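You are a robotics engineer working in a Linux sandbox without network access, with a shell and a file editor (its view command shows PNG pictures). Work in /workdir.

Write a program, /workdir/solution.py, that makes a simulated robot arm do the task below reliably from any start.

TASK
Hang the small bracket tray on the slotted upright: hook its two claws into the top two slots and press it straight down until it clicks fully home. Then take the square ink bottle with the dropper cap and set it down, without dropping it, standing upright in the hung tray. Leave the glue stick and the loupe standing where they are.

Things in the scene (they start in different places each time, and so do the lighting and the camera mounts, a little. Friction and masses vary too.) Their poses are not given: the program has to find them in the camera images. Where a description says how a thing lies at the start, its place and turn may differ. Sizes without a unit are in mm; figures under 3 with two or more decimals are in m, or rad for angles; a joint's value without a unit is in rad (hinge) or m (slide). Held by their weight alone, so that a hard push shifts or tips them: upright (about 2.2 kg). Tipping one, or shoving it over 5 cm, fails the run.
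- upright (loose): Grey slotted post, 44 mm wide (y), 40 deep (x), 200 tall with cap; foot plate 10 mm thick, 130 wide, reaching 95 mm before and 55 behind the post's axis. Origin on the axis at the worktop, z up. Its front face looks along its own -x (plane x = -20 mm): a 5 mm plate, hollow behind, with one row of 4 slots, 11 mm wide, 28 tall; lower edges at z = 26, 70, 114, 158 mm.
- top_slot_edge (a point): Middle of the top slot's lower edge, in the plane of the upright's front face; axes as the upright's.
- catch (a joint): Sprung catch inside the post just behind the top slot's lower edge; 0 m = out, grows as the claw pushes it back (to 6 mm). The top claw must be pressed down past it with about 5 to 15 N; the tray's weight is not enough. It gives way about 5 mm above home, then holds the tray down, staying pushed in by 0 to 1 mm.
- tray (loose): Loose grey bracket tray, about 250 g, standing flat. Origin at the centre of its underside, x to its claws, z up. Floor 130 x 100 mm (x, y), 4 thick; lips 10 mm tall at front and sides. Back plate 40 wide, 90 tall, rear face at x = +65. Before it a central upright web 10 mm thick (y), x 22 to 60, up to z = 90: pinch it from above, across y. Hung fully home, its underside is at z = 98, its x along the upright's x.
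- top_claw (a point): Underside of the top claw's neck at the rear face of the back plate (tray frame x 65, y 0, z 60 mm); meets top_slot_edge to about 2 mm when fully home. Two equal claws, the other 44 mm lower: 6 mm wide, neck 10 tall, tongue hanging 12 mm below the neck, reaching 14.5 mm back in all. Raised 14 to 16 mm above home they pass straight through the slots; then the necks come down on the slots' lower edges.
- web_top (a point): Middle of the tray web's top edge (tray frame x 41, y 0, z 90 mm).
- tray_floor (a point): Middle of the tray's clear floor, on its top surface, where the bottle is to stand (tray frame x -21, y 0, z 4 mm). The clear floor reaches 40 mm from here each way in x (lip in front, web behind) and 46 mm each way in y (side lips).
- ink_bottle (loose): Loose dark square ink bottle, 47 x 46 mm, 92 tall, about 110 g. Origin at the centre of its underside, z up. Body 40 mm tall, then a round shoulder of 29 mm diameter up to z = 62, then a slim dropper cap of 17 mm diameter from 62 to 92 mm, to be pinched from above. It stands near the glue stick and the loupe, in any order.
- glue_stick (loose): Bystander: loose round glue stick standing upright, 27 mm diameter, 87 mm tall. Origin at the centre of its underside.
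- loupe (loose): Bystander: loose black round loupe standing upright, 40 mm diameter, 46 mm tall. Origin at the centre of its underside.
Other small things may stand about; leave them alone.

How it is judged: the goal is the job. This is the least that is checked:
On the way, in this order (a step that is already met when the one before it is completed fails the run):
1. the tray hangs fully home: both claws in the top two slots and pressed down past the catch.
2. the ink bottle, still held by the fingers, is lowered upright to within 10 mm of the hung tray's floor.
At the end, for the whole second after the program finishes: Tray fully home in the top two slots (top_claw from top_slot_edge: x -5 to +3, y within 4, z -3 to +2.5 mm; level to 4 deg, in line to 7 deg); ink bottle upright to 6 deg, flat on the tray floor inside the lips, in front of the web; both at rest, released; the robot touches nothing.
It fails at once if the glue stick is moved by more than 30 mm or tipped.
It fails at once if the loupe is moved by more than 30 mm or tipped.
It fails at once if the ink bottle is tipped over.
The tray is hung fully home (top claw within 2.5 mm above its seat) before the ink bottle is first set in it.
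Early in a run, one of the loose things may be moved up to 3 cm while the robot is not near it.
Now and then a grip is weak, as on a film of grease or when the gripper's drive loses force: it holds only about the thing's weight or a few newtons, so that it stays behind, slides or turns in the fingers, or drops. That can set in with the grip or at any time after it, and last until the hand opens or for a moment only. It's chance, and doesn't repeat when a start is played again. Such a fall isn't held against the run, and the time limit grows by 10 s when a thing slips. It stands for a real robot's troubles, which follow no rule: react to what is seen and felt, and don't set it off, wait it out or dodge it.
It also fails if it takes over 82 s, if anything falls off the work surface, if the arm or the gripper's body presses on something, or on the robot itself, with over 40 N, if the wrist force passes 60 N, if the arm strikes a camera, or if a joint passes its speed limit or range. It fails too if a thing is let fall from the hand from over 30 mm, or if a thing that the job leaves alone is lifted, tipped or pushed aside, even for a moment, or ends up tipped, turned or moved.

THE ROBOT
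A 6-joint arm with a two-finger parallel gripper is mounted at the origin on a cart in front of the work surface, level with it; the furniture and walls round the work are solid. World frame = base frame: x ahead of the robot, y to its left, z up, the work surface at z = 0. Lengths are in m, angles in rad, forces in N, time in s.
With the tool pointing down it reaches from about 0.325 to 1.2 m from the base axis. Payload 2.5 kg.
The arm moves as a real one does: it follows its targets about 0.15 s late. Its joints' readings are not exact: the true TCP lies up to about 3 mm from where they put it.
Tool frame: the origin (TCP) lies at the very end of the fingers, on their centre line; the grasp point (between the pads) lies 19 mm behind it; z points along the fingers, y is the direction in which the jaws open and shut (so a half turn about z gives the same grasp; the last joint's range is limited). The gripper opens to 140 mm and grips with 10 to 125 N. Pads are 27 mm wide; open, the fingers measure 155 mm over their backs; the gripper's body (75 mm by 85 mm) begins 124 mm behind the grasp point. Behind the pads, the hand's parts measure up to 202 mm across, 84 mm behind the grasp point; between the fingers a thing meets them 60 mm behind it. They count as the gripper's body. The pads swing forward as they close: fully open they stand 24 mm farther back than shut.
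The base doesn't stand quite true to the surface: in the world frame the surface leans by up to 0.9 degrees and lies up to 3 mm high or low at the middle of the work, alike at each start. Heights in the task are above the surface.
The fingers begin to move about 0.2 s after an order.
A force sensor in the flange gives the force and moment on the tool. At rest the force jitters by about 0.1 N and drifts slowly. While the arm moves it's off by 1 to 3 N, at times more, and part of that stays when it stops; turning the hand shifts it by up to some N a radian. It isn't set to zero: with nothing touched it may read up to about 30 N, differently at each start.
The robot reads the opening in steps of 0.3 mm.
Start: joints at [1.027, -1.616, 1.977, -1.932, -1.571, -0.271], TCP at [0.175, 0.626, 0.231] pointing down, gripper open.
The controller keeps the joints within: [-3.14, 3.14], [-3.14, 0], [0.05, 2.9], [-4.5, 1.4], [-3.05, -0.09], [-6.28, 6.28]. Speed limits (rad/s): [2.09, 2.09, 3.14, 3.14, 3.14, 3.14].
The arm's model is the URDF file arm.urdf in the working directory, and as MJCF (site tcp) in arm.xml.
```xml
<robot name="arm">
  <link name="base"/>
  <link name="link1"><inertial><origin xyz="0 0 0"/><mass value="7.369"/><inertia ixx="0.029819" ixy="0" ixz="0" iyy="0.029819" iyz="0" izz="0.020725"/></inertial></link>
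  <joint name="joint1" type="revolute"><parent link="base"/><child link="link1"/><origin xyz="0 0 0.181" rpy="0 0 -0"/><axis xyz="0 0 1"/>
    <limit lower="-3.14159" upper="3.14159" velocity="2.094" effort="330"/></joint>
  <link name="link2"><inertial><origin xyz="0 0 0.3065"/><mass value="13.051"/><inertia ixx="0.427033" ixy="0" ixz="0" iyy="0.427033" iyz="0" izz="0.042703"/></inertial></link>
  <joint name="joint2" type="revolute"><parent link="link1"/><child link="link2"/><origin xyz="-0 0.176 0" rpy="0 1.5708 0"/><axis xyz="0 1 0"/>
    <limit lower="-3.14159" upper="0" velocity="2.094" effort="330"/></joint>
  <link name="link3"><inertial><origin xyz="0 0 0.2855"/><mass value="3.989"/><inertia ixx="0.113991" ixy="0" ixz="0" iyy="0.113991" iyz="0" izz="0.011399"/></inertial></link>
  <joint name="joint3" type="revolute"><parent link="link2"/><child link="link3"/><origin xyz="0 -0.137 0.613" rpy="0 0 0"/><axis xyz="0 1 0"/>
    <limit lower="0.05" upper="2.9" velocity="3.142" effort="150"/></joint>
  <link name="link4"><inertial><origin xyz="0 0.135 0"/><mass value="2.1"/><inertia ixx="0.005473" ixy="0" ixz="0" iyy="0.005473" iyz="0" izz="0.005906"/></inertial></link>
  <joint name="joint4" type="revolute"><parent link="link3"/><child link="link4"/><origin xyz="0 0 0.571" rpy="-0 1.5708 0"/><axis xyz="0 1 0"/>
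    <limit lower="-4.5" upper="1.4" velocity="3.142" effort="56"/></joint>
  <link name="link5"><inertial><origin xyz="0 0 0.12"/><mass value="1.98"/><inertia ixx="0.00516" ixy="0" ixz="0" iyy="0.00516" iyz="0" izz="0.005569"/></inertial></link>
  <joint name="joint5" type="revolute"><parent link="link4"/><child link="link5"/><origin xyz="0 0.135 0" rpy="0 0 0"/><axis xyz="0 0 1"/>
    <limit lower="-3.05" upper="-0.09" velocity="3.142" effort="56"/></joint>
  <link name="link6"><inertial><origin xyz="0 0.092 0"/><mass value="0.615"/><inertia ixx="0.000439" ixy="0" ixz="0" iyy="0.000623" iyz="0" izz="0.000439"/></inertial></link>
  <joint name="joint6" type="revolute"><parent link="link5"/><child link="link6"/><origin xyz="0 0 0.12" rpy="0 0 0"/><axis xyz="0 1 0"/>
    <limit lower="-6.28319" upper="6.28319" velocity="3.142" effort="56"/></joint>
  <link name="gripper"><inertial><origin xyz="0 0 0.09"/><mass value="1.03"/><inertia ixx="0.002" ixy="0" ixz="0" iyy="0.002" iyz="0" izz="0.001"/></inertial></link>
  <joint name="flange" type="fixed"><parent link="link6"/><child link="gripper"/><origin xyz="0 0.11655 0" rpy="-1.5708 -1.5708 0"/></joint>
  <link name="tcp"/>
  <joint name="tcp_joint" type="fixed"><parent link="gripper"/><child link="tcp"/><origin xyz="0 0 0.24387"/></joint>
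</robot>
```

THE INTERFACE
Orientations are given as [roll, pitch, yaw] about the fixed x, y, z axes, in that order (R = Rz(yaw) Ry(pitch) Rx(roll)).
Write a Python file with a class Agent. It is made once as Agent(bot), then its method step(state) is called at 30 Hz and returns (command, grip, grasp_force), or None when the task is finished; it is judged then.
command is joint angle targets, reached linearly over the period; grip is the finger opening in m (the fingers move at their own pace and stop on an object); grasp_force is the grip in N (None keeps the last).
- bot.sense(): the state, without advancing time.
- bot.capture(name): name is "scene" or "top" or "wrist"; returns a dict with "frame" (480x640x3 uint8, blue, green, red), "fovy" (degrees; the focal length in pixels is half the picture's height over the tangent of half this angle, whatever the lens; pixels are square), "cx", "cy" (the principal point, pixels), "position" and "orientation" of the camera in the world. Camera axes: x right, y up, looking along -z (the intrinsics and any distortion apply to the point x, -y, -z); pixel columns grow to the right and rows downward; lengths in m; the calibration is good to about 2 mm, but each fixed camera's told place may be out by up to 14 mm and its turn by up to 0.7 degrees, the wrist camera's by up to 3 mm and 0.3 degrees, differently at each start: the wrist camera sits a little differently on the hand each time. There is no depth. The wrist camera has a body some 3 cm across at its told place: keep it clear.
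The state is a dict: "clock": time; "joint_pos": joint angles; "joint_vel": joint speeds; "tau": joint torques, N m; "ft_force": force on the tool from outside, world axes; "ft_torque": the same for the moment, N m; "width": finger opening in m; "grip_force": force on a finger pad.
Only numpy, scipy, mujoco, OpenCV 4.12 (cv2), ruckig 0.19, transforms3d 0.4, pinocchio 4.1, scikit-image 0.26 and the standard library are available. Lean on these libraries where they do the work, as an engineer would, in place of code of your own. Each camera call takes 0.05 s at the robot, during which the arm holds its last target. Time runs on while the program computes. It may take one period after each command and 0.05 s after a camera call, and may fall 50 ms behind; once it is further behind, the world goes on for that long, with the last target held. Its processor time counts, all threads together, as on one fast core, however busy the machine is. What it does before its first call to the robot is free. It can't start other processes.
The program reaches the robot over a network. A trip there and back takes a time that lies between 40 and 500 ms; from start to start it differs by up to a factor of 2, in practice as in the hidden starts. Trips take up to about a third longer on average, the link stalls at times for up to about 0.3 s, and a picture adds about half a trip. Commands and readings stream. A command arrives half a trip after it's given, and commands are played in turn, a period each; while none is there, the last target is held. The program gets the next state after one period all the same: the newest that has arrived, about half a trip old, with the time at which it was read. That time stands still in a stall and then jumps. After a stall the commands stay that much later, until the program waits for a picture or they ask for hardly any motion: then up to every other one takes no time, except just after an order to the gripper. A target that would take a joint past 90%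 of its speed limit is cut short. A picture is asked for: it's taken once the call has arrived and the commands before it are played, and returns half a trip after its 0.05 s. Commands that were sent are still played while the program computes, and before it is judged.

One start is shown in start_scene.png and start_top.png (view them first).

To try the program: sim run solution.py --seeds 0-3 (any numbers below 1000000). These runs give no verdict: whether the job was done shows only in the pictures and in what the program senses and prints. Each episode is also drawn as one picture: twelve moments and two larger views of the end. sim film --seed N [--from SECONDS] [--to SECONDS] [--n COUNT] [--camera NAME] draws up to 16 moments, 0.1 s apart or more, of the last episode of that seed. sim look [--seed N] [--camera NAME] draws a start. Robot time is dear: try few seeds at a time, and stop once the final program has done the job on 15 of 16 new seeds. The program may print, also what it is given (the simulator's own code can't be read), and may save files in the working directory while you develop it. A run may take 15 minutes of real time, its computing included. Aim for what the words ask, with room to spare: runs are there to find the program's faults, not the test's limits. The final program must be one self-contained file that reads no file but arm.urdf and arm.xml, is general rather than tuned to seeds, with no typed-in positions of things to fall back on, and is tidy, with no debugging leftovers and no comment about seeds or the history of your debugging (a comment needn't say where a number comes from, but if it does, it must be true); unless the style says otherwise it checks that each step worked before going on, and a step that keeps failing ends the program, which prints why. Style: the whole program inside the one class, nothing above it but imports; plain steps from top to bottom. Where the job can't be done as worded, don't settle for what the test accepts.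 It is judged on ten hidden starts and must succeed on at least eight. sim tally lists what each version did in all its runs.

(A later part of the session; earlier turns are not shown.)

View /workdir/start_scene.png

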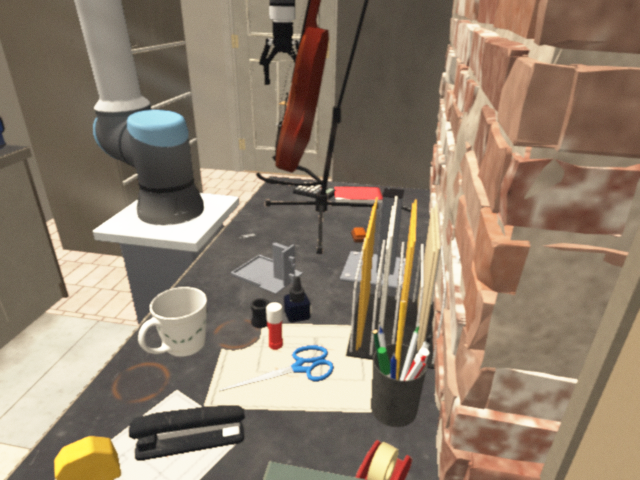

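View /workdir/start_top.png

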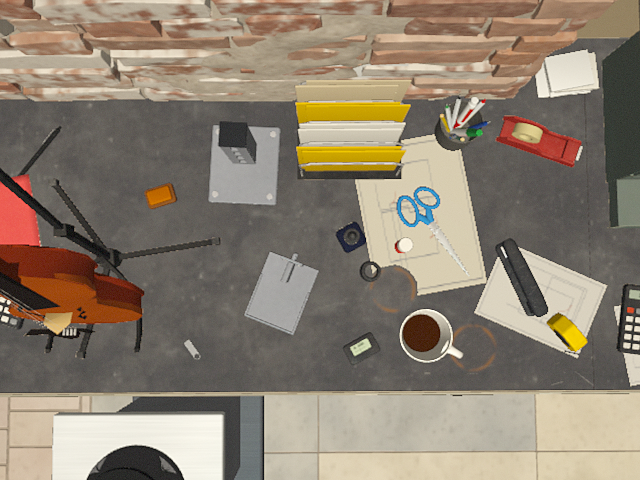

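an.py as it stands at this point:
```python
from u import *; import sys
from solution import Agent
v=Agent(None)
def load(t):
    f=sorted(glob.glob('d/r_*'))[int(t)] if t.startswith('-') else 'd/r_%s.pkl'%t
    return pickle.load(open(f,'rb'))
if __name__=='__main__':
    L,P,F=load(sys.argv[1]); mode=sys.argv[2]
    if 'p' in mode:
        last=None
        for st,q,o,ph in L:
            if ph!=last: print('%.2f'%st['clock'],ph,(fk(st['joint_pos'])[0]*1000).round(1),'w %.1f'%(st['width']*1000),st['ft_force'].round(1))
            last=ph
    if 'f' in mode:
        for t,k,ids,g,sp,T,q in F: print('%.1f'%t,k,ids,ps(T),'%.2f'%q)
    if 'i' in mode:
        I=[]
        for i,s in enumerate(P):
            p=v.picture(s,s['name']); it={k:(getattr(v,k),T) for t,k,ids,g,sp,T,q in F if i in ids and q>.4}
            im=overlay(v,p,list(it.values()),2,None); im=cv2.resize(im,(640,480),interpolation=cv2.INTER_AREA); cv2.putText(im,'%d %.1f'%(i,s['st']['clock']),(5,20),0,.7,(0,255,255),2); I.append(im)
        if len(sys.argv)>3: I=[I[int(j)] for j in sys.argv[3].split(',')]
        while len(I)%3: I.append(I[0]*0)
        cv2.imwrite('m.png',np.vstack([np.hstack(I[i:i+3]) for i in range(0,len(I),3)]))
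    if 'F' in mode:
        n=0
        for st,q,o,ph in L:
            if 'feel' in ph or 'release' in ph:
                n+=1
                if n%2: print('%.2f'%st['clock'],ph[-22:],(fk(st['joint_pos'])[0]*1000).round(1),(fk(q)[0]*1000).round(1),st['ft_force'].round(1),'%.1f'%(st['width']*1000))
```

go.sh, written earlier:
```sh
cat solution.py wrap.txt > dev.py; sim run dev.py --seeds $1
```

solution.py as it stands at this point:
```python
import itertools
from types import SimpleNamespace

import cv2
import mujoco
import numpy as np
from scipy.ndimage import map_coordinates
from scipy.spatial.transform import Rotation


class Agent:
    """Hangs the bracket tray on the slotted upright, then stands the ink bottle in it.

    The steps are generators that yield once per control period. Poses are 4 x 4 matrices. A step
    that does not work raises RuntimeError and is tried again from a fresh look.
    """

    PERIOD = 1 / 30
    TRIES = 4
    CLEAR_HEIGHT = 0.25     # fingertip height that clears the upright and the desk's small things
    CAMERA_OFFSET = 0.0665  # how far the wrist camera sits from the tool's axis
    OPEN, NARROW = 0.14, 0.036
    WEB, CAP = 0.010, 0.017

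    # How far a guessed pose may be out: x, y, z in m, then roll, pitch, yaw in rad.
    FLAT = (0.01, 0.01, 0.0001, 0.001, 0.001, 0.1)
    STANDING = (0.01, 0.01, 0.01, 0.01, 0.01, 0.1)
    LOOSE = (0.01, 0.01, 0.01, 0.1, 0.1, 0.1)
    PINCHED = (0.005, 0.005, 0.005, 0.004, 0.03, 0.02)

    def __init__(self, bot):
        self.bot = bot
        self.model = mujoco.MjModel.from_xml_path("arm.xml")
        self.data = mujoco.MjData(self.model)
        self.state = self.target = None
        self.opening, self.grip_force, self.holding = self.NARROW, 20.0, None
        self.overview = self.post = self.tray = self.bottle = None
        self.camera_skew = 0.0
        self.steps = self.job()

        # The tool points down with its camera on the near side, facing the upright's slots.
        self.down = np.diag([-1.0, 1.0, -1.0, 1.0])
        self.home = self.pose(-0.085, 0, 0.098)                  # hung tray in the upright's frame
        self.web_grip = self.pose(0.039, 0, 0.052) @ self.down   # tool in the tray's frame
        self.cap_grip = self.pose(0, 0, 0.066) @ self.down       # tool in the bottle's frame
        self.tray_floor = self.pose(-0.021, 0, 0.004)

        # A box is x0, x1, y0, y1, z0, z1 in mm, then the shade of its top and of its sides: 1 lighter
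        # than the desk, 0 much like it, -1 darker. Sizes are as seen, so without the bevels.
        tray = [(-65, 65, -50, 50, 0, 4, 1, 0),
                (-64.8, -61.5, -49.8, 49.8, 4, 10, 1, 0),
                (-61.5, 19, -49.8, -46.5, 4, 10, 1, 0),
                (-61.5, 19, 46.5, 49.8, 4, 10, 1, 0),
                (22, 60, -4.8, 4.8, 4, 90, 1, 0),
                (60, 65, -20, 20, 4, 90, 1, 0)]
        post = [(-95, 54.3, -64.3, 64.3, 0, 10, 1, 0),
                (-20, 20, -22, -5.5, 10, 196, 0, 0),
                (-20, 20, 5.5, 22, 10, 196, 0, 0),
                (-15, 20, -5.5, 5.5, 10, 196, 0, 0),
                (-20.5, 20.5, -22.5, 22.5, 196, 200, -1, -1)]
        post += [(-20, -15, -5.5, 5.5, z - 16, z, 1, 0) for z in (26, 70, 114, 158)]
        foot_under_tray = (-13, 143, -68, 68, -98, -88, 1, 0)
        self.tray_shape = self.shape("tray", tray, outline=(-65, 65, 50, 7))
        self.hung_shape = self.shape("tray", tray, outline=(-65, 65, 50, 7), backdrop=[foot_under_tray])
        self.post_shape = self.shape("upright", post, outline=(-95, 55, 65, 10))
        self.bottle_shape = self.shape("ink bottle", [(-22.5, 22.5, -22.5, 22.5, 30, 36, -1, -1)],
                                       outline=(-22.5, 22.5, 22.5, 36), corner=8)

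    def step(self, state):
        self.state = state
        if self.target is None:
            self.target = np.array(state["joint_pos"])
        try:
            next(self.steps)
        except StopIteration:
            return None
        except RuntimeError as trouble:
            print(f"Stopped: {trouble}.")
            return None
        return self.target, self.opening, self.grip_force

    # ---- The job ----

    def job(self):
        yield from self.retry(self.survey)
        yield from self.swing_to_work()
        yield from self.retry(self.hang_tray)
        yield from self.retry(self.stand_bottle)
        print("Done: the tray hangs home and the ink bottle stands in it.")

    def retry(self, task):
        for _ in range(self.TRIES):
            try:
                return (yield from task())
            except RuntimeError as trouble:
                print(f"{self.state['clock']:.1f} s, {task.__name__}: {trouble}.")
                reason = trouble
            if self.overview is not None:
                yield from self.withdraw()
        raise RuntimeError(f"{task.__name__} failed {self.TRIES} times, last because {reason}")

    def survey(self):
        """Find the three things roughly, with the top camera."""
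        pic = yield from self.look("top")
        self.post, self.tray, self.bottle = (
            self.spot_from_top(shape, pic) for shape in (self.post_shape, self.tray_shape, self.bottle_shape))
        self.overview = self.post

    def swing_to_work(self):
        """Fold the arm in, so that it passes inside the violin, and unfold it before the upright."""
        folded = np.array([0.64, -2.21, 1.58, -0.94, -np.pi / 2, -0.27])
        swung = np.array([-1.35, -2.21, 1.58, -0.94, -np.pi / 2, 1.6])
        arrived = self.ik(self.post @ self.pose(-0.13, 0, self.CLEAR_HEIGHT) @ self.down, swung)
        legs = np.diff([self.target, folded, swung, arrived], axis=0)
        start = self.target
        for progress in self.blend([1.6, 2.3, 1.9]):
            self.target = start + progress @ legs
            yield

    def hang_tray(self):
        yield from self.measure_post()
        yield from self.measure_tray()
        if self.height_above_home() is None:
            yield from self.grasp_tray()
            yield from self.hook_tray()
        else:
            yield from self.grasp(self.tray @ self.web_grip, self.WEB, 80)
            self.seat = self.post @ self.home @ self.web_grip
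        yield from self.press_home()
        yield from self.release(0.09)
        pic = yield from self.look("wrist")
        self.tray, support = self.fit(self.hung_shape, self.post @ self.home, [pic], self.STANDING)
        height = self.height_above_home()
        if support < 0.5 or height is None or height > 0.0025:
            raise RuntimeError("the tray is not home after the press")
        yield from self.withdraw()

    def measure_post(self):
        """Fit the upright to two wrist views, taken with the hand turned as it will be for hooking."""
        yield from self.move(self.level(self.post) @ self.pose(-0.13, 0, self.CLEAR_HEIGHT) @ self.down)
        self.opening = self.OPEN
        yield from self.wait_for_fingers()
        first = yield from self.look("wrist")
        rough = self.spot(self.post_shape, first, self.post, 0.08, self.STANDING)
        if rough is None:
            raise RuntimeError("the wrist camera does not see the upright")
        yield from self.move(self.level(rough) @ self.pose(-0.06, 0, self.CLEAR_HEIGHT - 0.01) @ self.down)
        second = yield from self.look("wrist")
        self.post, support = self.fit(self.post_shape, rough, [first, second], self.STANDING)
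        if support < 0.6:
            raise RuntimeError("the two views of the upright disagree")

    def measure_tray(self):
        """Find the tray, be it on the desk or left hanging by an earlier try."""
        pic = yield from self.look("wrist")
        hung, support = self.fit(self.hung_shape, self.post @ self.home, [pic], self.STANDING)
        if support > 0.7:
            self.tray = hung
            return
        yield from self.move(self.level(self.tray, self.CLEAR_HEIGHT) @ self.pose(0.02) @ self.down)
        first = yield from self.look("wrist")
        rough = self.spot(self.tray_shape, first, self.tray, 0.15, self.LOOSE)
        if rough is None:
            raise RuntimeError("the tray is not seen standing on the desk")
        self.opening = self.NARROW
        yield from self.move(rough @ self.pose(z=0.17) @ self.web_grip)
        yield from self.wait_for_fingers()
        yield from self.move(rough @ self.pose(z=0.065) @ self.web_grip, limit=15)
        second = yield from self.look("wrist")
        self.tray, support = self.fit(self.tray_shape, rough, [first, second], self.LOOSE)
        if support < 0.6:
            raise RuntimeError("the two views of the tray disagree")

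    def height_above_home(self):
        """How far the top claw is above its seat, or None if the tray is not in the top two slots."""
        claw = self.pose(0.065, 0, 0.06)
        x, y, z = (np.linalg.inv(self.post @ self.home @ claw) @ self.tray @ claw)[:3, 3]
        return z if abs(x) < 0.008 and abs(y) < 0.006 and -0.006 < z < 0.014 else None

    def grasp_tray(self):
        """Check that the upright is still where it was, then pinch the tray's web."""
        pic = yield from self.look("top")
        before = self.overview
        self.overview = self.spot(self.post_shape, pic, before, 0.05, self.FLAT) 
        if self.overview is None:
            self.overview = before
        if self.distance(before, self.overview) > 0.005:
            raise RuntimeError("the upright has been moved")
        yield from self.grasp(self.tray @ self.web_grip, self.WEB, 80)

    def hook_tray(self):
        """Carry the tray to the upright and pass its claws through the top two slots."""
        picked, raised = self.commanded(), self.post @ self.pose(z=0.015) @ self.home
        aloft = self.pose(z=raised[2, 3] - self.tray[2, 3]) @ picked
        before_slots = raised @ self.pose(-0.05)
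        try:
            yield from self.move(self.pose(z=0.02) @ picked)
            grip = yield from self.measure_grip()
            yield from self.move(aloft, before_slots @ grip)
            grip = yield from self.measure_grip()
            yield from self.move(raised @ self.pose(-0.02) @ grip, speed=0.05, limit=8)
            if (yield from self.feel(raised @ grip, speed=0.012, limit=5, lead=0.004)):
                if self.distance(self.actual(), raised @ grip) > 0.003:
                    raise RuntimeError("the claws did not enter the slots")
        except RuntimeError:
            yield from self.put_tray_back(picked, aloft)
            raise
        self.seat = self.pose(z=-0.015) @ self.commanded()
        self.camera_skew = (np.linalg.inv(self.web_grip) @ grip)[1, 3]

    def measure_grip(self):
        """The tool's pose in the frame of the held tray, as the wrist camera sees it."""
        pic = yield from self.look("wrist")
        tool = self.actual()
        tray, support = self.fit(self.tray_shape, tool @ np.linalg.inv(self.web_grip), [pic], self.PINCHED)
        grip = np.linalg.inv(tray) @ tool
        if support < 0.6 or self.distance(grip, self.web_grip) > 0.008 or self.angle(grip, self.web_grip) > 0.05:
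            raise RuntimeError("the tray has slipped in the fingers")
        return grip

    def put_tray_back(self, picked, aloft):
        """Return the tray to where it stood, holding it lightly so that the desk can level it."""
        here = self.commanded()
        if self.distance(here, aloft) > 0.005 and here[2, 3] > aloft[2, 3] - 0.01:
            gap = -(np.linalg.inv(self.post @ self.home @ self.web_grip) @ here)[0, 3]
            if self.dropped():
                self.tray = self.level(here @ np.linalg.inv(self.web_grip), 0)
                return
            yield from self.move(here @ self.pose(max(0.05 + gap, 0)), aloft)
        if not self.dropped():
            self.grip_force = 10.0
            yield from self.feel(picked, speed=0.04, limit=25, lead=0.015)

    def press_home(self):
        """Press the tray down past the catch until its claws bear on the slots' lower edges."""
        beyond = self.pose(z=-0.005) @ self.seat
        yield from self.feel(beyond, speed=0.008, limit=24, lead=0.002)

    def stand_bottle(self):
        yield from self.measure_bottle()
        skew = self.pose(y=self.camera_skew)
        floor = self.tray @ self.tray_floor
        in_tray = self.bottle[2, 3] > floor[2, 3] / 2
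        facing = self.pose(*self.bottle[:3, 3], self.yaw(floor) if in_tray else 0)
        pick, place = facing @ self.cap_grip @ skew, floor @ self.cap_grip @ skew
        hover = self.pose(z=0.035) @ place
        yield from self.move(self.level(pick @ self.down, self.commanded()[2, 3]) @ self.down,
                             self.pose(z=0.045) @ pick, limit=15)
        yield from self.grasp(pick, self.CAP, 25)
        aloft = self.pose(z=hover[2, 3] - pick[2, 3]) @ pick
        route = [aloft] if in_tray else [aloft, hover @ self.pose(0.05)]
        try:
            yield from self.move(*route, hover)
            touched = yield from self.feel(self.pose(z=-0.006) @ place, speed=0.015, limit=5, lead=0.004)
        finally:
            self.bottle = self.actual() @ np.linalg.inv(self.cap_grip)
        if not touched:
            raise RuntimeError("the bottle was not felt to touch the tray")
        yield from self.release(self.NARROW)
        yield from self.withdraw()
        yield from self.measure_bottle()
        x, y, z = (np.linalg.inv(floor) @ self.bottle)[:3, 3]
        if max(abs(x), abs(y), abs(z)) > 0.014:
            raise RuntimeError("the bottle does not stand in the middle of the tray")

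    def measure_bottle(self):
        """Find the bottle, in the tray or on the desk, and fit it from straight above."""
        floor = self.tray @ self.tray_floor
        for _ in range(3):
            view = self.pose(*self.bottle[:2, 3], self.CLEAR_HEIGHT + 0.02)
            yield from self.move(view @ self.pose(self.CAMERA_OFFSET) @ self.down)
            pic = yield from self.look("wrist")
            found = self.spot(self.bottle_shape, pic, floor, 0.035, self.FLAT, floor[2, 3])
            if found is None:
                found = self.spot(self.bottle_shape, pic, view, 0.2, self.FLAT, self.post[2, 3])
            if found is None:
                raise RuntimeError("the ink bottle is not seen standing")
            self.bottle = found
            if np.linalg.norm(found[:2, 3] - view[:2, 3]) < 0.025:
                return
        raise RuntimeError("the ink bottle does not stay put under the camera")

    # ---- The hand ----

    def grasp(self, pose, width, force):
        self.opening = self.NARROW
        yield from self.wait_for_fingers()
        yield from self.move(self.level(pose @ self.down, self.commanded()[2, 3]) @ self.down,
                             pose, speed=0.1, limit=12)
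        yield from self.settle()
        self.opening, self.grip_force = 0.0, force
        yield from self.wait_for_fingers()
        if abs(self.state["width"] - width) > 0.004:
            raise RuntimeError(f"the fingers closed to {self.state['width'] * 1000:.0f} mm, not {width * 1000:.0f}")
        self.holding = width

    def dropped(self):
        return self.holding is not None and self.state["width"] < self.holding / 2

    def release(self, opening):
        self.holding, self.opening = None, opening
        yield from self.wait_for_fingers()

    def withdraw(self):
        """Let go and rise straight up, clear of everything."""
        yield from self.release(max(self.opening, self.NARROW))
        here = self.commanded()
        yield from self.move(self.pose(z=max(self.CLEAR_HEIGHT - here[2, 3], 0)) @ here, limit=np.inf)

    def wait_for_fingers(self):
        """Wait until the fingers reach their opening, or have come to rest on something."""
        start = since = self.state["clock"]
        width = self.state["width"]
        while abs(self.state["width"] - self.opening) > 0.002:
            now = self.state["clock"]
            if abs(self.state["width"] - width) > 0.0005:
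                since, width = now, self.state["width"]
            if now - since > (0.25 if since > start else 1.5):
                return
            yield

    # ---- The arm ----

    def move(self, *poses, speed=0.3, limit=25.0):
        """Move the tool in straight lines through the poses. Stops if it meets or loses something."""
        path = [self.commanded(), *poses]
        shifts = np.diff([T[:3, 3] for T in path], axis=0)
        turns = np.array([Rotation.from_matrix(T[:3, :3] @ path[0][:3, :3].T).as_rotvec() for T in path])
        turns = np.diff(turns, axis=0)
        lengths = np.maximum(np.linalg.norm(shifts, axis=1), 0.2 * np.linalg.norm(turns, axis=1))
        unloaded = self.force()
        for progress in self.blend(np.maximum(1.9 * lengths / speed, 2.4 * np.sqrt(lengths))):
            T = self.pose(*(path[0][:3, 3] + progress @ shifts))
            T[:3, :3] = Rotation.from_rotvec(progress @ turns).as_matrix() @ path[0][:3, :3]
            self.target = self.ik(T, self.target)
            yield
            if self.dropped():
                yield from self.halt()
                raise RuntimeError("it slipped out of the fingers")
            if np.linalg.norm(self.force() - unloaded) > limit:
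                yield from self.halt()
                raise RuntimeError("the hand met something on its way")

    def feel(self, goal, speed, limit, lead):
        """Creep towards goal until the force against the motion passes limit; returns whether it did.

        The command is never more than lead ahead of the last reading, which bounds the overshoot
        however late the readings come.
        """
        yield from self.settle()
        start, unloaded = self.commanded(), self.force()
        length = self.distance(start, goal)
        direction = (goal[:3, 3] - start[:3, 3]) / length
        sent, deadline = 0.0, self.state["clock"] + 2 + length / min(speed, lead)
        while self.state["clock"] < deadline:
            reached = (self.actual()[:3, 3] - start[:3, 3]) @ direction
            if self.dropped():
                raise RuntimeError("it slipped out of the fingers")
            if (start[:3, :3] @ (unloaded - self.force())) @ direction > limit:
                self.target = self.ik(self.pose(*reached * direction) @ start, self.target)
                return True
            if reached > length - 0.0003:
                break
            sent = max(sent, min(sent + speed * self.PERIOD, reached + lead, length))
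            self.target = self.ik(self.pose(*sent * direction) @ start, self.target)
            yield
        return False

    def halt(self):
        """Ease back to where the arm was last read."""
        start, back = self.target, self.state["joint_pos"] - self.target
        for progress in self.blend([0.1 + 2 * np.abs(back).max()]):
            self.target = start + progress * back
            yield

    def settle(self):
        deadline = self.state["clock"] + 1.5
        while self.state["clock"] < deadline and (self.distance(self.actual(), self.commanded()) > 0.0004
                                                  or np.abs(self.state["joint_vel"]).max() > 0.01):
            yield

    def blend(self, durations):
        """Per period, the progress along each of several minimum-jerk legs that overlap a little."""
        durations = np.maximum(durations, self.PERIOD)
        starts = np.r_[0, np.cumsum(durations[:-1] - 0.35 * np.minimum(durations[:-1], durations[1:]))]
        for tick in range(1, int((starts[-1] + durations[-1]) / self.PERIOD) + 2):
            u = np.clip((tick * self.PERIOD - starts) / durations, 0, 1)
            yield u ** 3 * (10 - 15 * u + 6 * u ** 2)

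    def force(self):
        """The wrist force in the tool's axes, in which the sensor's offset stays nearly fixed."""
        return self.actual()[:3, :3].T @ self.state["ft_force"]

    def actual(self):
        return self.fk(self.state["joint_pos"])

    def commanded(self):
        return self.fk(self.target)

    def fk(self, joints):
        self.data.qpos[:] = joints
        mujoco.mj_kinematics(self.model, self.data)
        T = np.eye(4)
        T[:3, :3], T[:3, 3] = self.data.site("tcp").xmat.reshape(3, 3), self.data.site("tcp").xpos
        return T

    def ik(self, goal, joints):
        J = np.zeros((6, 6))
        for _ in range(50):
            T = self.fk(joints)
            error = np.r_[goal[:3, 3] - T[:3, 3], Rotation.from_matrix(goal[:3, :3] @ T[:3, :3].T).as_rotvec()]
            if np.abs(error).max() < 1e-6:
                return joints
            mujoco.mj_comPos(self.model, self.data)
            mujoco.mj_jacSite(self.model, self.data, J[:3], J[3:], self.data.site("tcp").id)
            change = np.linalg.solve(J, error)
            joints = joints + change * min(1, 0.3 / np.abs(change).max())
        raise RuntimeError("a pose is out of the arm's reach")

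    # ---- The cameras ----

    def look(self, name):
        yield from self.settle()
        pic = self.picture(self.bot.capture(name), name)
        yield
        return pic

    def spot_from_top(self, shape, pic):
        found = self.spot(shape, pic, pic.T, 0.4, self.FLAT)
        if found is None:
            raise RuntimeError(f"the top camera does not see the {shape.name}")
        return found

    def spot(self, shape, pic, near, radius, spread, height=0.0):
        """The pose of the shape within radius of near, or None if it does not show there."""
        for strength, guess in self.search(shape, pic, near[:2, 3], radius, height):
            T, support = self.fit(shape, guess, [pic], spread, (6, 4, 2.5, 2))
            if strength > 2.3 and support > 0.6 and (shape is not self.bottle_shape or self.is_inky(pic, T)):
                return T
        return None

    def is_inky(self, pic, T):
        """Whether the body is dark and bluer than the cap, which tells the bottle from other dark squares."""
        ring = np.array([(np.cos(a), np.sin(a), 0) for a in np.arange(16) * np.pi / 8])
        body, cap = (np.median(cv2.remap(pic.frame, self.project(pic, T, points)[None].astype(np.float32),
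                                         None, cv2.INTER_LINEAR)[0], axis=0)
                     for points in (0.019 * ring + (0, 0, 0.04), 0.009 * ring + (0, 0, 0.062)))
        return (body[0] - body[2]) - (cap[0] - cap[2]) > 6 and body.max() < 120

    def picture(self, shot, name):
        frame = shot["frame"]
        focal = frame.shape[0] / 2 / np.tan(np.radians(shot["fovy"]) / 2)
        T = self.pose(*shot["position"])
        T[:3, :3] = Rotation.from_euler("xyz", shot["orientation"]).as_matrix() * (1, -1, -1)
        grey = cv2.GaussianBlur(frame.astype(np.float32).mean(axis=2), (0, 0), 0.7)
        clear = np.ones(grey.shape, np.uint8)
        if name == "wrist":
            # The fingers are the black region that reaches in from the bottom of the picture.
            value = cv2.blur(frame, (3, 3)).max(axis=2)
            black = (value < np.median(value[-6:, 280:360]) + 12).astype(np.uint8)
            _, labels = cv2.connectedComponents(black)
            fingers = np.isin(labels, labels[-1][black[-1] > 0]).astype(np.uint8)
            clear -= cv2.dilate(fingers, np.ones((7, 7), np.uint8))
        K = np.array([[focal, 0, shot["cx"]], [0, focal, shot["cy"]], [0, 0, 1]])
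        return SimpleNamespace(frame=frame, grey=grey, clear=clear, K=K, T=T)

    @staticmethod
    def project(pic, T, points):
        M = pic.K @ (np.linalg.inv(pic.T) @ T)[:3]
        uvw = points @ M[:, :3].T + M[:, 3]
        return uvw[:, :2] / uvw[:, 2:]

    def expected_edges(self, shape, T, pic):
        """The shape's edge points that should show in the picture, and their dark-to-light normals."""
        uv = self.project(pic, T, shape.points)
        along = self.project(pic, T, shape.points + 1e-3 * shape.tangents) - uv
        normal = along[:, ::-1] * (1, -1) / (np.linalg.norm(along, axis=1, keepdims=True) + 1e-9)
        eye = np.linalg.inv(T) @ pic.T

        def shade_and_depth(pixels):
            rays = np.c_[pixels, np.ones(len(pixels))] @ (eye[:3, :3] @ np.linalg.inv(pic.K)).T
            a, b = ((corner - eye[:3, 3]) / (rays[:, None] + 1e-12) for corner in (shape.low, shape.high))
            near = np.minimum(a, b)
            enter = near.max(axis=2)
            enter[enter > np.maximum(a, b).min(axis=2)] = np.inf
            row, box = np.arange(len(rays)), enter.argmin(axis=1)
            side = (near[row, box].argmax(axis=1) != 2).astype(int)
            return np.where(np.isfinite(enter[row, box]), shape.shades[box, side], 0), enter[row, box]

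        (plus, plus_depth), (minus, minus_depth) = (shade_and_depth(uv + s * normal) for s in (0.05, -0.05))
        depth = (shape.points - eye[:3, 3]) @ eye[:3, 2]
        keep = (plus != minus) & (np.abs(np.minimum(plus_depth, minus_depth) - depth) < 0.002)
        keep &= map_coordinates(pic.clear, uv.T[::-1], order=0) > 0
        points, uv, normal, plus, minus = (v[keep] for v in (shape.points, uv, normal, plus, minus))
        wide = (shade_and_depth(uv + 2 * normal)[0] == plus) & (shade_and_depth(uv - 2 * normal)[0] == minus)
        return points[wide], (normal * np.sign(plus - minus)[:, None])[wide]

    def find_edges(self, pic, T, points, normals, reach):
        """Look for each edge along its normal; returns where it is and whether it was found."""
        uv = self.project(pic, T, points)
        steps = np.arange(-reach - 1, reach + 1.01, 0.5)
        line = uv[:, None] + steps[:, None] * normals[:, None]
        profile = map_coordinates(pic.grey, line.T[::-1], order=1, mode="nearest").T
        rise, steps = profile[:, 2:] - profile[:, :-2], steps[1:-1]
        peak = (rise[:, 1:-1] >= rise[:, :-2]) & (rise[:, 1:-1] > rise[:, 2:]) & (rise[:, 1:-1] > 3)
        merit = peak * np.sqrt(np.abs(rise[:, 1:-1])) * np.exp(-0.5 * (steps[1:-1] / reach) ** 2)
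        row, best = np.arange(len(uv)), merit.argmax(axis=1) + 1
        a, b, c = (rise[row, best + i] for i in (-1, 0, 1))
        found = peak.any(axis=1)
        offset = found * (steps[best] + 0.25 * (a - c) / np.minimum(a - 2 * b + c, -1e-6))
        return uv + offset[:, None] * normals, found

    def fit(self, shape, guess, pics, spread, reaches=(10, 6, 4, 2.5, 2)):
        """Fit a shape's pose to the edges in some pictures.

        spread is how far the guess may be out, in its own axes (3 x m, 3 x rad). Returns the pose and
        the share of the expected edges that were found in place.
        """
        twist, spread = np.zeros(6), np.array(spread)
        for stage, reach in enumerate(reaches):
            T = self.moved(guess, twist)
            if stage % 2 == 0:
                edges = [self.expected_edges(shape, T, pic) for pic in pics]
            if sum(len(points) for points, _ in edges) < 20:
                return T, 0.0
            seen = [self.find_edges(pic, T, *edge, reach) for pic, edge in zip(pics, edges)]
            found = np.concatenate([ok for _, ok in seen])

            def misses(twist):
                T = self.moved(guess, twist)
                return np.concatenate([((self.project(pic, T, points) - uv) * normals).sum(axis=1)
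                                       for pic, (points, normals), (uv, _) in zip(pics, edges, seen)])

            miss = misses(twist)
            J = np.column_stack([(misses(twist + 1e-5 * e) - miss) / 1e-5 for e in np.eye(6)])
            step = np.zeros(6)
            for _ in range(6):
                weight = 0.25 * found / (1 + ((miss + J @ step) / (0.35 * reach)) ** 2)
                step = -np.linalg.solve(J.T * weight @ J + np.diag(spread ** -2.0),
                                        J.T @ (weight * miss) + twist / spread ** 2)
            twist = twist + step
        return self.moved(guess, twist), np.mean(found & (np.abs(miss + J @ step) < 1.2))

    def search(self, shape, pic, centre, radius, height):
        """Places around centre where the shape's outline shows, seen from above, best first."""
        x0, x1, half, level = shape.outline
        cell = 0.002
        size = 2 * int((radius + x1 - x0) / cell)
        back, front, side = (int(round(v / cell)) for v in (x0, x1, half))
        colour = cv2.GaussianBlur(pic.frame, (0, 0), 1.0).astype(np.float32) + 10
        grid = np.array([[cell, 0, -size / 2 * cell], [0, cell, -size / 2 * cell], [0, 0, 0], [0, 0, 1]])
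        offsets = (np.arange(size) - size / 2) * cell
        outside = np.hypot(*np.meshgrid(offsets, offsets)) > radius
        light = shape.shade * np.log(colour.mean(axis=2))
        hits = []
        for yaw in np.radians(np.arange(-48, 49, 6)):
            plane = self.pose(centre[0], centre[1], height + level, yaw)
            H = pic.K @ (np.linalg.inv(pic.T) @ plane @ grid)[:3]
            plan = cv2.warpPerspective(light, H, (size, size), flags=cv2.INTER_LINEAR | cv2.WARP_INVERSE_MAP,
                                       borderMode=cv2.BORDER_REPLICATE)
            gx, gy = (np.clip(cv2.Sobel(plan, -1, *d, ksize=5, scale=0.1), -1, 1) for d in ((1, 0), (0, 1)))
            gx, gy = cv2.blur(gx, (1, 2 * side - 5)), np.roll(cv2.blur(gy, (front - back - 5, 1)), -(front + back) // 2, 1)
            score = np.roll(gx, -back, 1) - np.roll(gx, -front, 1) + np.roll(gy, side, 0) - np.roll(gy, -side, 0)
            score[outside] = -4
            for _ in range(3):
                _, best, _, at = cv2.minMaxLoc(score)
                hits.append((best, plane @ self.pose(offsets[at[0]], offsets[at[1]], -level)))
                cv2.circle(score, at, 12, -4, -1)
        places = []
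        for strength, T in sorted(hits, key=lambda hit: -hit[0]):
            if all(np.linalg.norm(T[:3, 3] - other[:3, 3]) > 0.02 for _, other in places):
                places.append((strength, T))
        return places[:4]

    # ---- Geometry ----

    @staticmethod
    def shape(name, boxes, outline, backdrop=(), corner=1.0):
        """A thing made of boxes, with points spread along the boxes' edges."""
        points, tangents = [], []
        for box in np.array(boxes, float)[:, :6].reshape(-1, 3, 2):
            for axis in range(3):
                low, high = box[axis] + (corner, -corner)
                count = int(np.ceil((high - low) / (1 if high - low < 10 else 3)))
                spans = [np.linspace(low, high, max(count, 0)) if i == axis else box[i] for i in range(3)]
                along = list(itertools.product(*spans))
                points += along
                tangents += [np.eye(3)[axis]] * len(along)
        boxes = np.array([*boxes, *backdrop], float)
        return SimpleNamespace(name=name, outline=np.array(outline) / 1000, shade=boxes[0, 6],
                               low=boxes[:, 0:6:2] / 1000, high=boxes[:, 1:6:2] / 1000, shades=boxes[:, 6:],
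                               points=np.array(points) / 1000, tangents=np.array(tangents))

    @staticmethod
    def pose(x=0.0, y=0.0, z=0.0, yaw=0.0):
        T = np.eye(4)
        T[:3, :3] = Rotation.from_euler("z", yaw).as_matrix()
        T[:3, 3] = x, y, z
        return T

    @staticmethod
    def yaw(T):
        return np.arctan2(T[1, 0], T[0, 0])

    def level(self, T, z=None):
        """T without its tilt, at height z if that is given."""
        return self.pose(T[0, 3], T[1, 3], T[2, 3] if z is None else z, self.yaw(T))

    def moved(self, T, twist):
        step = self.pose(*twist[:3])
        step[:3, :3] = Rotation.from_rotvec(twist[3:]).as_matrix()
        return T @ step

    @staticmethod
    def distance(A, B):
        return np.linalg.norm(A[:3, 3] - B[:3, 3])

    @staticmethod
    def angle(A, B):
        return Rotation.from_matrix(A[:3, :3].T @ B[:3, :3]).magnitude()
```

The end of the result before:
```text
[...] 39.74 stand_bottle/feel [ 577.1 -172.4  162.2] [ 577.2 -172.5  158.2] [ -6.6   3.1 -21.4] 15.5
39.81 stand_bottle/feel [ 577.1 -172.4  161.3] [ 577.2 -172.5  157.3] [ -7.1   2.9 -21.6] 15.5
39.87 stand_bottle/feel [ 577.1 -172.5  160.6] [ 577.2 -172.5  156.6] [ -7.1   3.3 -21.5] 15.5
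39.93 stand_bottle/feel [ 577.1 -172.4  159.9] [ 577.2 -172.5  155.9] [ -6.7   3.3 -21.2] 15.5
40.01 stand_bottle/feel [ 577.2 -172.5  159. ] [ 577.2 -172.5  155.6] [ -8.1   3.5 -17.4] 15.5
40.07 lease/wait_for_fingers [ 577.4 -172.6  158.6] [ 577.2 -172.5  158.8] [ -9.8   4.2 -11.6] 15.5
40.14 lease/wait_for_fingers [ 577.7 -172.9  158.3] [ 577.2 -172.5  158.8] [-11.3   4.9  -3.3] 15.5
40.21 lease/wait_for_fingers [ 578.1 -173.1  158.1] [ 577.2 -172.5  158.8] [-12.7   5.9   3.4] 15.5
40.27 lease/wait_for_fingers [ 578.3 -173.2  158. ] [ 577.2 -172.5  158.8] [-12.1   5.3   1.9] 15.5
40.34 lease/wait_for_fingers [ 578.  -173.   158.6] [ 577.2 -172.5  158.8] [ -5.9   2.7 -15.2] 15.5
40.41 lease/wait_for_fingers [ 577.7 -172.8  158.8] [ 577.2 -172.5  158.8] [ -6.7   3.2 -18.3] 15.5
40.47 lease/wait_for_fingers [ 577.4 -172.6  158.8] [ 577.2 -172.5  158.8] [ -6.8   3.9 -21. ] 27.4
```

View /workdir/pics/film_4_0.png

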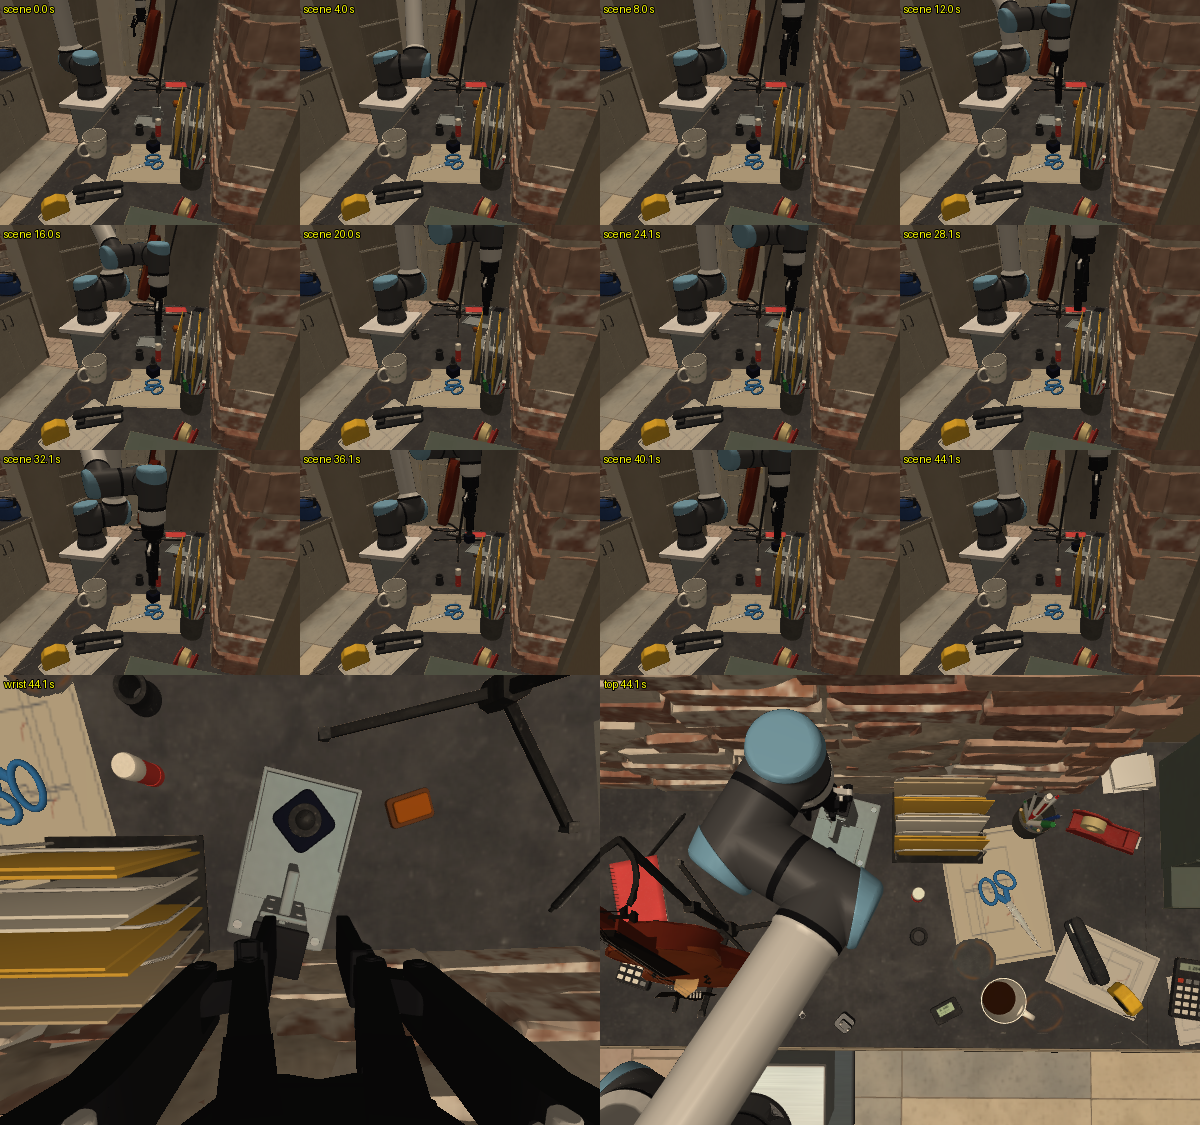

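```bash
cd /workdir; python3 - <<'E'
s=open('solution.py').read()
a=s.index('    def hang_tray(self):'); b=s.index('    def measure_bottle(self):')
new='''    def hang_tray(self):
        if self.height_above_home() is None:
            yield from self.measure_post()
            yield from self.measure_tray()
            yield from self.check_post_in_place()
            yield from self.grasp(self.tray @ self.web_grip, self.WEB, 80)
            yield from self.hook_tray()
        else:
            yield from self.grasp(self.tray @ self.web_grip, self.WEB, 80)
        yield from self.press_home()
        yield from self.withdraw()

    def measure_post(self):
        """Fit the upright to two wrist views, taken with the hand turned as it will be for hooking."""
        self.opening = self.OPEN
        yield from self.move(self.level(self.post) @ self.pose(-0.13, 0, self.CLEAR_HEIGHT) @ self.down)
        yield from self.wait_for_fingers()
        first = yield from self.look("wrist")
        rough = self.spot(self.post_shape, first, self.post, 0.08, self.STANDING)
        if rough is None:
            raise RuntimeError("the wrist camera does not see the upright")
        yield from self.move(self.level(rough) @ self.pose(-0.06, 0, self.CLEAR_HEIGHT - 0.01) @ self.down)
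        second = yield from self.look("wrist")
        self.post, support = self.fit(self.post_shape, rough, [first, second], self.STANDING)
        if support < 0.6:
            raise RuntimeError("the two views of the upright disagree")

    def measure_tray(self):
        """Fit the tray to two wrist views, the second from just above its web."""
        yield from self.move(self.level(self.tray, self.CLEAR_HEIGHT) @ self.pose(0.02) @ self.down)
        first = yield from self.look("wrist")
        rough = self.spot(self.tray_shape, first, self.tray, 0.15, self.LOOSE)
        if rough is None:
            raise RuntimeError("the tray is not seen standing on the desk")
        yield from self.come_above(rough @ self.pose(z=0.065) @ self.web_grip)
        second = yield from self.look("wrist")
        self.tray, support = self.fit(self.tray_shape, rough, [first, second], self.LOOSE)
        if support < 0.6:
            raise RuntimeError("the two views of the tray disagree")

    def check_post_in_place(self):
        """The held tray will hide the upright, so make sure now that it has not been moved."""
        pic = yield from self.look("top")
        before, now = self.post_from_top, self.spot(self.post_shape, pic, self.post_from_top, 0.05, self.FLAT)
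        if now is not None and self.distance(before, now) > 0.002:
            self.post_from_top = now
            raise RuntimeError("the upright has been moved")

    def hook_tray(self):
        """Carry the tray to the upright and pass its claws through the top two slots."""
        picked, raised = self.commanded(), self.post @ self.pose(z=0.015) @ self.home
        way_back = []
        try:
            yield from self.move(self.pose(z=0.02) @ picked)
            grip = yield from self.measure_grip()
            way_back = [raised @ self.pose(-0.05) @ grip, self.pose(z=raised[2, 3] - self.tray[2, 3]) @ picked]
            yield from self.move(*reversed(way_back))
            grip = yield from self.measure_grip()
            yield from self.move(raised @ self.pose(-0.022) @ grip, speed=0.05, limit=6)
            yield from self.feel(raised @ grip, speed=0.012, limit=5, lead=0.004)
            if self.distance(self.actual(), raised @ grip) > 0.005:
                raise RuntimeError("the claws did not enter the slots")
        except RuntimeError:
            yield from self.put_tray_back(way_back, picked)
            raise
        self.tray = self.commanded() @ np.linalg.inv(grip)
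        self.camera_skew = (np.linalg.inv(self.web_grip) @ grip)[1, 3]

    def measure_grip(self):
        """The tool's pose in the frame of the held tray, as the wrist camera sees it."""
        pic = yield from self.look("wrist")
        tool = self.actual()
        tray, support = self.fit(self.tray_shape, tool @ np.linalg.inv(self.web_grip), [pic], self.PINCHED)
        grip = np.linalg.inv(tray) @ tool
        if support < 0.6 or self.distance(grip, self.web_grip) > 0.008 or self.angle(grip, self.web_grip) > 0.05:
            raise RuntimeError("the tray has slipped in the fingers")
        return grip

    def put_tray_back(self, way_back, picked):
        """Return the tray to where it stood, holding it lightly at the end so that the desk levels it."""
        try:
            if not self.dropped():
                yield from self.move(*way_back, self.pose(z=0.05 if way_back else 0.02) @ picked, limit=np.inf)
                self.grip_force = 10.0
                yield from self.feel(picked, speed=0.04, limit=25, lead=0.01)
        finally:
            self.tray = self.level(self.actual() @ np.linalg.inv(self.web_grip), self.post[2, 3])

    def press_home(self):
        """Press the tray down past the catch onto the slots' lower edges, let go and check by sight."""
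        beyond_home = self.pose(z=-self.height_above_home() - 0.005) @ self.commanded()
        seated = yield from self.feel(beyond_home, speed=0.008, limit=24, lead=0.002)
        yield from self.release(0.09)
        pic = yield from self.look("wrist")
        fits = [self.fit(self.hung_shape, self.post @ self.pose(z=z) @ self.home, [pic], self.STANDING)
                for z in (0, 0.008)]
        self.tray, support = max(fits, key=lambda fit: fit[1])
        if support < 0.6:
            self.tray = self.level(self.tray, self.post[2, 3])
        height = self.height_above_home()
        if height is None or height > 0.0025 or not seated:
            raise RuntimeError("the tray was not both felt and seen to go home")

    def height_above_home(self):
        """How far the top claw is above its seat, or None if the tray is not in the top two slots."""
        claw = self.pose(0.065, 0, 0.06)
        x, y, z = (np.linalg.inv(self.post @ self.home @ claw) @ self.tray @ claw)[:3, 3]
        return z if abs(x) < 0.01 and abs(y) < 0.008 and -0.008 < z < 0.02 else None

    def stand_bottle(self):
        floor, skew = self.tray @ self.tray_floor, self.pose(y=self.camera_skew)
        yield from self.measure_bottle()
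        in_tray = self.bottle[2, 3] > floor[2, 3] / 2
        pick = self.pose(*self.bottle[:3, 3], self.yaw(floor) if in_tray else 0) @ self.cap_grip @ skew
        yield from self.grasp(pick, self.CAP, 25)
        yield from self.carry_bottle(floor @ self.cap_grip @ skew, in_tray)
        yield from self.withdraw()
        yield from self.measure_bottle()
        if self.distance(floor, self.bottle) > 0.011:
            raise RuntimeError("the bottle does not stand in the middle of the tray")

    def carry_bottle(self, place, in_tray):
        """Bring the bottle over the tray from the front and lower it until it is felt to touch."""
        hover = self.pose(z=0.035) @ place
        aloft = self.pose(z=hover[2, 3] - self.commanded()[2, 3]) @ self.commanded()
        try:
            yield from self.move(aloft, *([] if in_tray else [hover @ self.pose(0.05)]), hover)
            touched = yield from self.feel(self.pose(z=0.005) @ place, speed=0.02, limit=4, lead=0.005)
            if not touched:
                touched = yield from self.feel(self.pose(z=-0.006) @ place, speed=0.006, limit=4, lead=0.0015)
        finally:
            self.bottle = self.actual() @ np.linalg.inv(self.cap_grip)
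        if not touched:
            raise RuntimeError("the bottle was not felt to touch the tray")

'''
s=s[:a]+new+s[b:]
a=s.index('    def grasp(self'); b=s.index('        yield from self.settle()\n        self.opening, self.grip_force = 0.0')
s=s[:a]+'''    def come_above(self, pose):
        """Narrow the fingers, cross at the present height, then come straight down to the pose."""
        self.opening = self.NARROW
        yield from self.move(self.pose(z=self.commanded()[2, 3] - pose[2, 3]) @ pose)
        yield from self.wait_for_fingers()
        yield from self.move(pose, limit=15)

    def grasp(self, pose, width, force):
        above = pose @ self.pose(z=-0.045)
        if self.distance(self.commanded(), above) > 0.03:
            yield from self.come_above(above)
        yield from self.move(above, pose, speed=0.1, limit=12)
'''+s[b:]
s=s.replace("self.overview = self.post = self.tray = self.bottle = None","self.post = self.tray = self.bottle = self.post_from_top = None")
s=s.replace("self.overview = self.post\n","self.post_from_top = self.post\n").replace("if self.overview is not None:","if self.post is not None:")
s=s.replace("self.WEB, CAP","").replace("WEB, CAP = 0.010, 0.017","WEB, CAP = 0.010, 0.017  # widths to be pinched")
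s=s.replace("if abs(self.state[\"width\"] - width) > 0.004:","if abs(self.state[\"width\"] - width) > 0.005:")
open('solution.py','w').write(s)
E
cat > sm.py <<'E'
from an import *
n=int(sys.argv[1])
for t in (sys.argv[2:] or [str(-i) for i in range(n,0,-1)]):
    L,P,F=load(t); print('==',sorted(glob.glob('d/r_*'))[int(t)] if t[0]=='-' else t,'T %.1f'%L[-1][0]['clock'])
    segs=[]
    for st,q,o,ph in L:
        if not segs or segs[-1][0]!=ph: segs.append((ph,[]))
        segs[-1][1].append((st,q))
    for i,(ph,S) in enumerate(segs):
        if ph.endswith('feel'):
            more=[x for _,s in segs[i+1:i+3] for x in s][:12]
            R=fk(S[0][1])[1]; f=np.array([(s['ft_force']-S[0][0]['ft_force'])@R*[-1,1,-1] for s,_ in S+more]); p=np.array([fk(s['joint_pos'])[0] for s,_ in S+more[:1]])
            g=f[:len(S)][np.linalg.norm(p[:len(S)]-p[-1],axis=1)>.0015]
            print('  %.1f %-22s %.1fs went %.1f'%(S[0][0]['clock'],ph.split('/')[-2],len(S)/30,np.linalg.norm(p[-1]-p[0])*1000),'max',f.max(0).round(0),'min',f.min(0).round(0),'before',(g.max(0).round(0),g.min(0).round(0)) if len(g) else '')
    post=None
    o=''
    for tt,k,ids,g,sp,T,q in F:
        if k=='post_shape' and len(ids)==2: post=T; print('  post',ps(T),'%.2f'%q)
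        if k=='hung_shape':
            c=v.pose(.065,0,.06); print('  hung',ps(np.linalg.inv(post@v.home@c)@T@c),'%.2f'%q)
        if np.allclose(sp,v.PINCHED): print('  grip',ps(np.linalg.inv(g)@T),'%.2f'%q)
        if q>.3: o+=' %s%d:%.2f'%(k[0],ids[-1],q)
    print(' ',o)
E
sh go.sh 1-4; python3 sm.py 4
```

```text
seed 1: ran (43.51 s, 0.44 s of it while the program computed)
  peaks (forces smoothed over 0.04 s; joint_speed as a share of its limit): {'wrist_N': 28.15, 'joint_speed': 0.77}
  printed:
    Done: the tray hangs home and the ink bottle stands in it.
    tag 21447229
seed 2: ran (51.1 s, 0.49 s of it while the program computed)
  peaks (forces smoothed over 0.04 s; joint_speed as a share of its limit): {'wrist_N': 30.78, 'joint_speed': 0.77}
  printed:
    12.2 s, hang_tray: the upright has been moved.
    Done: the tray hangs home and the ink bottle stands in it.
    tag 21447227
seed 3: ran (39.66 s, 0.39 s of it while the program computed)
  peaks (forces smoothed over 0.04 s; joint_speed as a share of its limit): {'wrist_N': 36.18, 'joint_speed': 0.77}
  printed:
    Done: the tray hangs home and the ink bottle stands in it.
    tag 21447252
seed 4: ran (40.02 s, 0.53 s of it while the program computed)
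  peaks (forces smoothed over 0.04 s; joint_speed as a share of its limit): {'wrist_N': 33.82, 'joint_speed': 0.77}
  printed:
    Done: the tray hangs home and the ink bottle stands in it.
    tag 21447211
seed 1 drawn, picture: /workdir/pics/film_8_1.png
seed 2 drawn, picture: /workdir/pics/film_8_2.png
seed 3 drawn, picture: /workdir/pics/film_8_3.png
seed 4 drawn, picture: /workdir/pics/film_8_4.png
4 run
== d/r_21447211.pkl T 38.6
  18.0 hook_tray              2.0s went 20.9 max [1. 1. 2.] min [-8. -1. -1.] before (array([1., 0., 1.]), array([-1., -1., -1.]))
  20.3 press_home             2.4s went 15.8 max [ 1.  4. 34.] min [-16.  -1.  -1.] before (array([1., 1., 7.]), array([-5., -1., -1.]))
  33.1 carry_bottle           1.9s went 29.7 max [1. 1. 1.] min [-0. -1. -0.] before (array([1., 1., 1.]), array([-0., -1., -0.]))
  35.0 carry_bottle           1.1s went 4.7 max [ 0.  1. 12.] min [-4. -0. -0.] before (array([0., 1., 0.]), array([-1., -0., -0.]))
  post [ 616.3  -187.01   -5.43   -0.44   -0.21  -11.57] 0.95
  grip [-0.2   0.04 -0.64  0.04 -0.    0.15] 0.73
  grip [-0.23  0.03 -0.52  0.04 -0.05  0.15] 0.70
  hung [-1.96 -0.24 -1.92 -0.16 -1.31 -0.16] 0.94
  hung [-0.86 -0.06 -1.32 -0.17 -0.53 -0.02] 0.83
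   p0:0.98 t0:1.00 b0:1.00 p1:0.95 p2:0.95 t3:1.00 t4:0.97 p5:0.98 t6:0.73 t7:0.70 h8:0.94 h8:0.83 b9:1.00 b10:0.80
== d/r_21447227.pkl T 49.7
  28.0 hook_tray              2.0s went 20.4 max [1. 0. 2.] min [-7. -1. -0.] before (array([1., 0., 1.]), array([-1., -1., -0.]))
  30.4 press_home             3.0s went 15.3 max [ 4.  2. 31.] min [-14.  -1.  -0.] before (array([4., 0., 6.]), array([-1., -1., -0.]))
  43.6 carry_bottle           2.0s went 29.6 max [1. 0. 1.] min [-1. -1. -1.] before (array([1., 0., 1.]), array([-1., -1., -1.]))
  45.6 carry_bottle           1.6s went 7.3 max [ 0.  1. 13.] min [-4. -1. -1.] before (array([0., 1., 0.]), array([-1., -0., -1.]))
  post [ 663.15 -155.95   -5.71   -0.11   -0.06  -11.62] 0.94
  post [ 663.2  -155.9    -5.74   -0.11   -0.05  -11.62] 0.95
  grip [-0.02  0.8  -0.49  0.13 -0.04 -0.12] 0.95
  grip [-0.1   0.78 -0.47  0.15  0.01 -0.1 ] 0.94
  hung [-1.43 -0.35  0.42  0.04 -1.17 -0.35] 0.91
  hung [-1.44 -0.35  0.51  0.04 -1.19 -0.35] 0.91
   p0:0.97 t0:0.76 b0:1.00 p1:0.94 p2:0.94 t3:1.00 t4:0.98 p5:0.97 p6:0.95 p7:0.95 t8:0.99 t9:0.98 p10:0.97 t11:0.95 t12:0.94 h13:0.91 h13:0.91 b14:1.00 b15:0.93
== d/r_21447229.pkl T 42.1
  19.3 hook_tray              2.0s went 20.3 max [0. 0. 2.] min [-7. -1. -1.] before (array([0., 0., 1.]), array([-1., -1., -1.]))
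  21.6 press_home             3.0s went 15.5 max [ 5.  6. 28.] min [-10.  -1.  -1.] before (array([4., 1., 6.]), array([-1., -1., -1.]))
  35.7 carry_bottle           2.1s went 29.7 max [1. 1. 1.] min [-0. -1. -1.] before (array([1., 1., 1.]), array([-0., -1., -1.]))
  37.9 carry_bottle           1.6s went 7.0 max [ 1.  1. 13.] min [-3. -1. -0.] before (array([1., 0., 1.]), array([-0., -1., -0.]))
  post [ 674.33 -190.35   -4.46   -0.65    0.04   10.75] 0.95
  grip [-0.57 -1.93 -0.71  0.01  0.13 -0.  ] 0.81
  grip [-0.66 -1.95 -0.86 -0.02  0.24 -0.02] 0.78
  hung [-1.15 -0.18 -0.8  -0.   -1.15  0.08] 0.92
  hung [-1.17 -0.18 -0.69 -0.01 -1.18  0.08] 0.92
   p0:0.99 t0:0.76 b0:1.00 p1:0.96 p2:0.95 t3:0.99 t4:0.94 p5:0.99 t6:0.81 t7:0.78 h8:0.92 h8:0.92 b9:0.90 b10:0.97 b11:0.78
== d/r_21447252.pkl T 38.2
  18.6 hook_tray              1.9s went 20.4 max [0. 1. 2.] min [-8. -1. -1.] before (array([0., 1., 1.]), array([-1., -0., -0.]))
  20.9 press_home             2.3s went 15.3 max [ 1.  6. 35.] min [-16.  -0.  -1.] before (array([1., 1., 8.]), array([-6., -0., -1.]))
  32.3 carry_bottle           1.9s went 29.6 max [2. 1. 1.] min [-0. -1. -0.] before (array([2., 1., 1.]), array([-0., -1., -0.]))
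  34.3 carry_bottle           1.6s went 7.5 max [-0.  2. 13.] min [-4. -0. -1.] before (array([-0.,  1.,  1.]), array([-1., -0., -1.]))
  post [ 635.93 -203.86   -3.92   -0.59   -0.01    1.18] 0.94
  grip [-0.43  0.18  0.37  0.03 -0.03 -0.01] 0.89
  grip [-0.56  0.17  0.11  0.03  0.13 -0.01] 0.88
  hung [-2.69 -0.15 -0.12 -0.12 -1.06  0.04] 0.96
  hung [-2.7  -0.15  0.06 -0.13 -1.08  0.04] 0.96
   p0:0.92 t0:0.97 b0:1.00 p1:0.95 p2:0.94 t3:0.99 t4:0.98 p5:0.91 t6:0.89 t7:0.88 h8:0.96 h8:0.96 b9:1.00 b10:0.95
```

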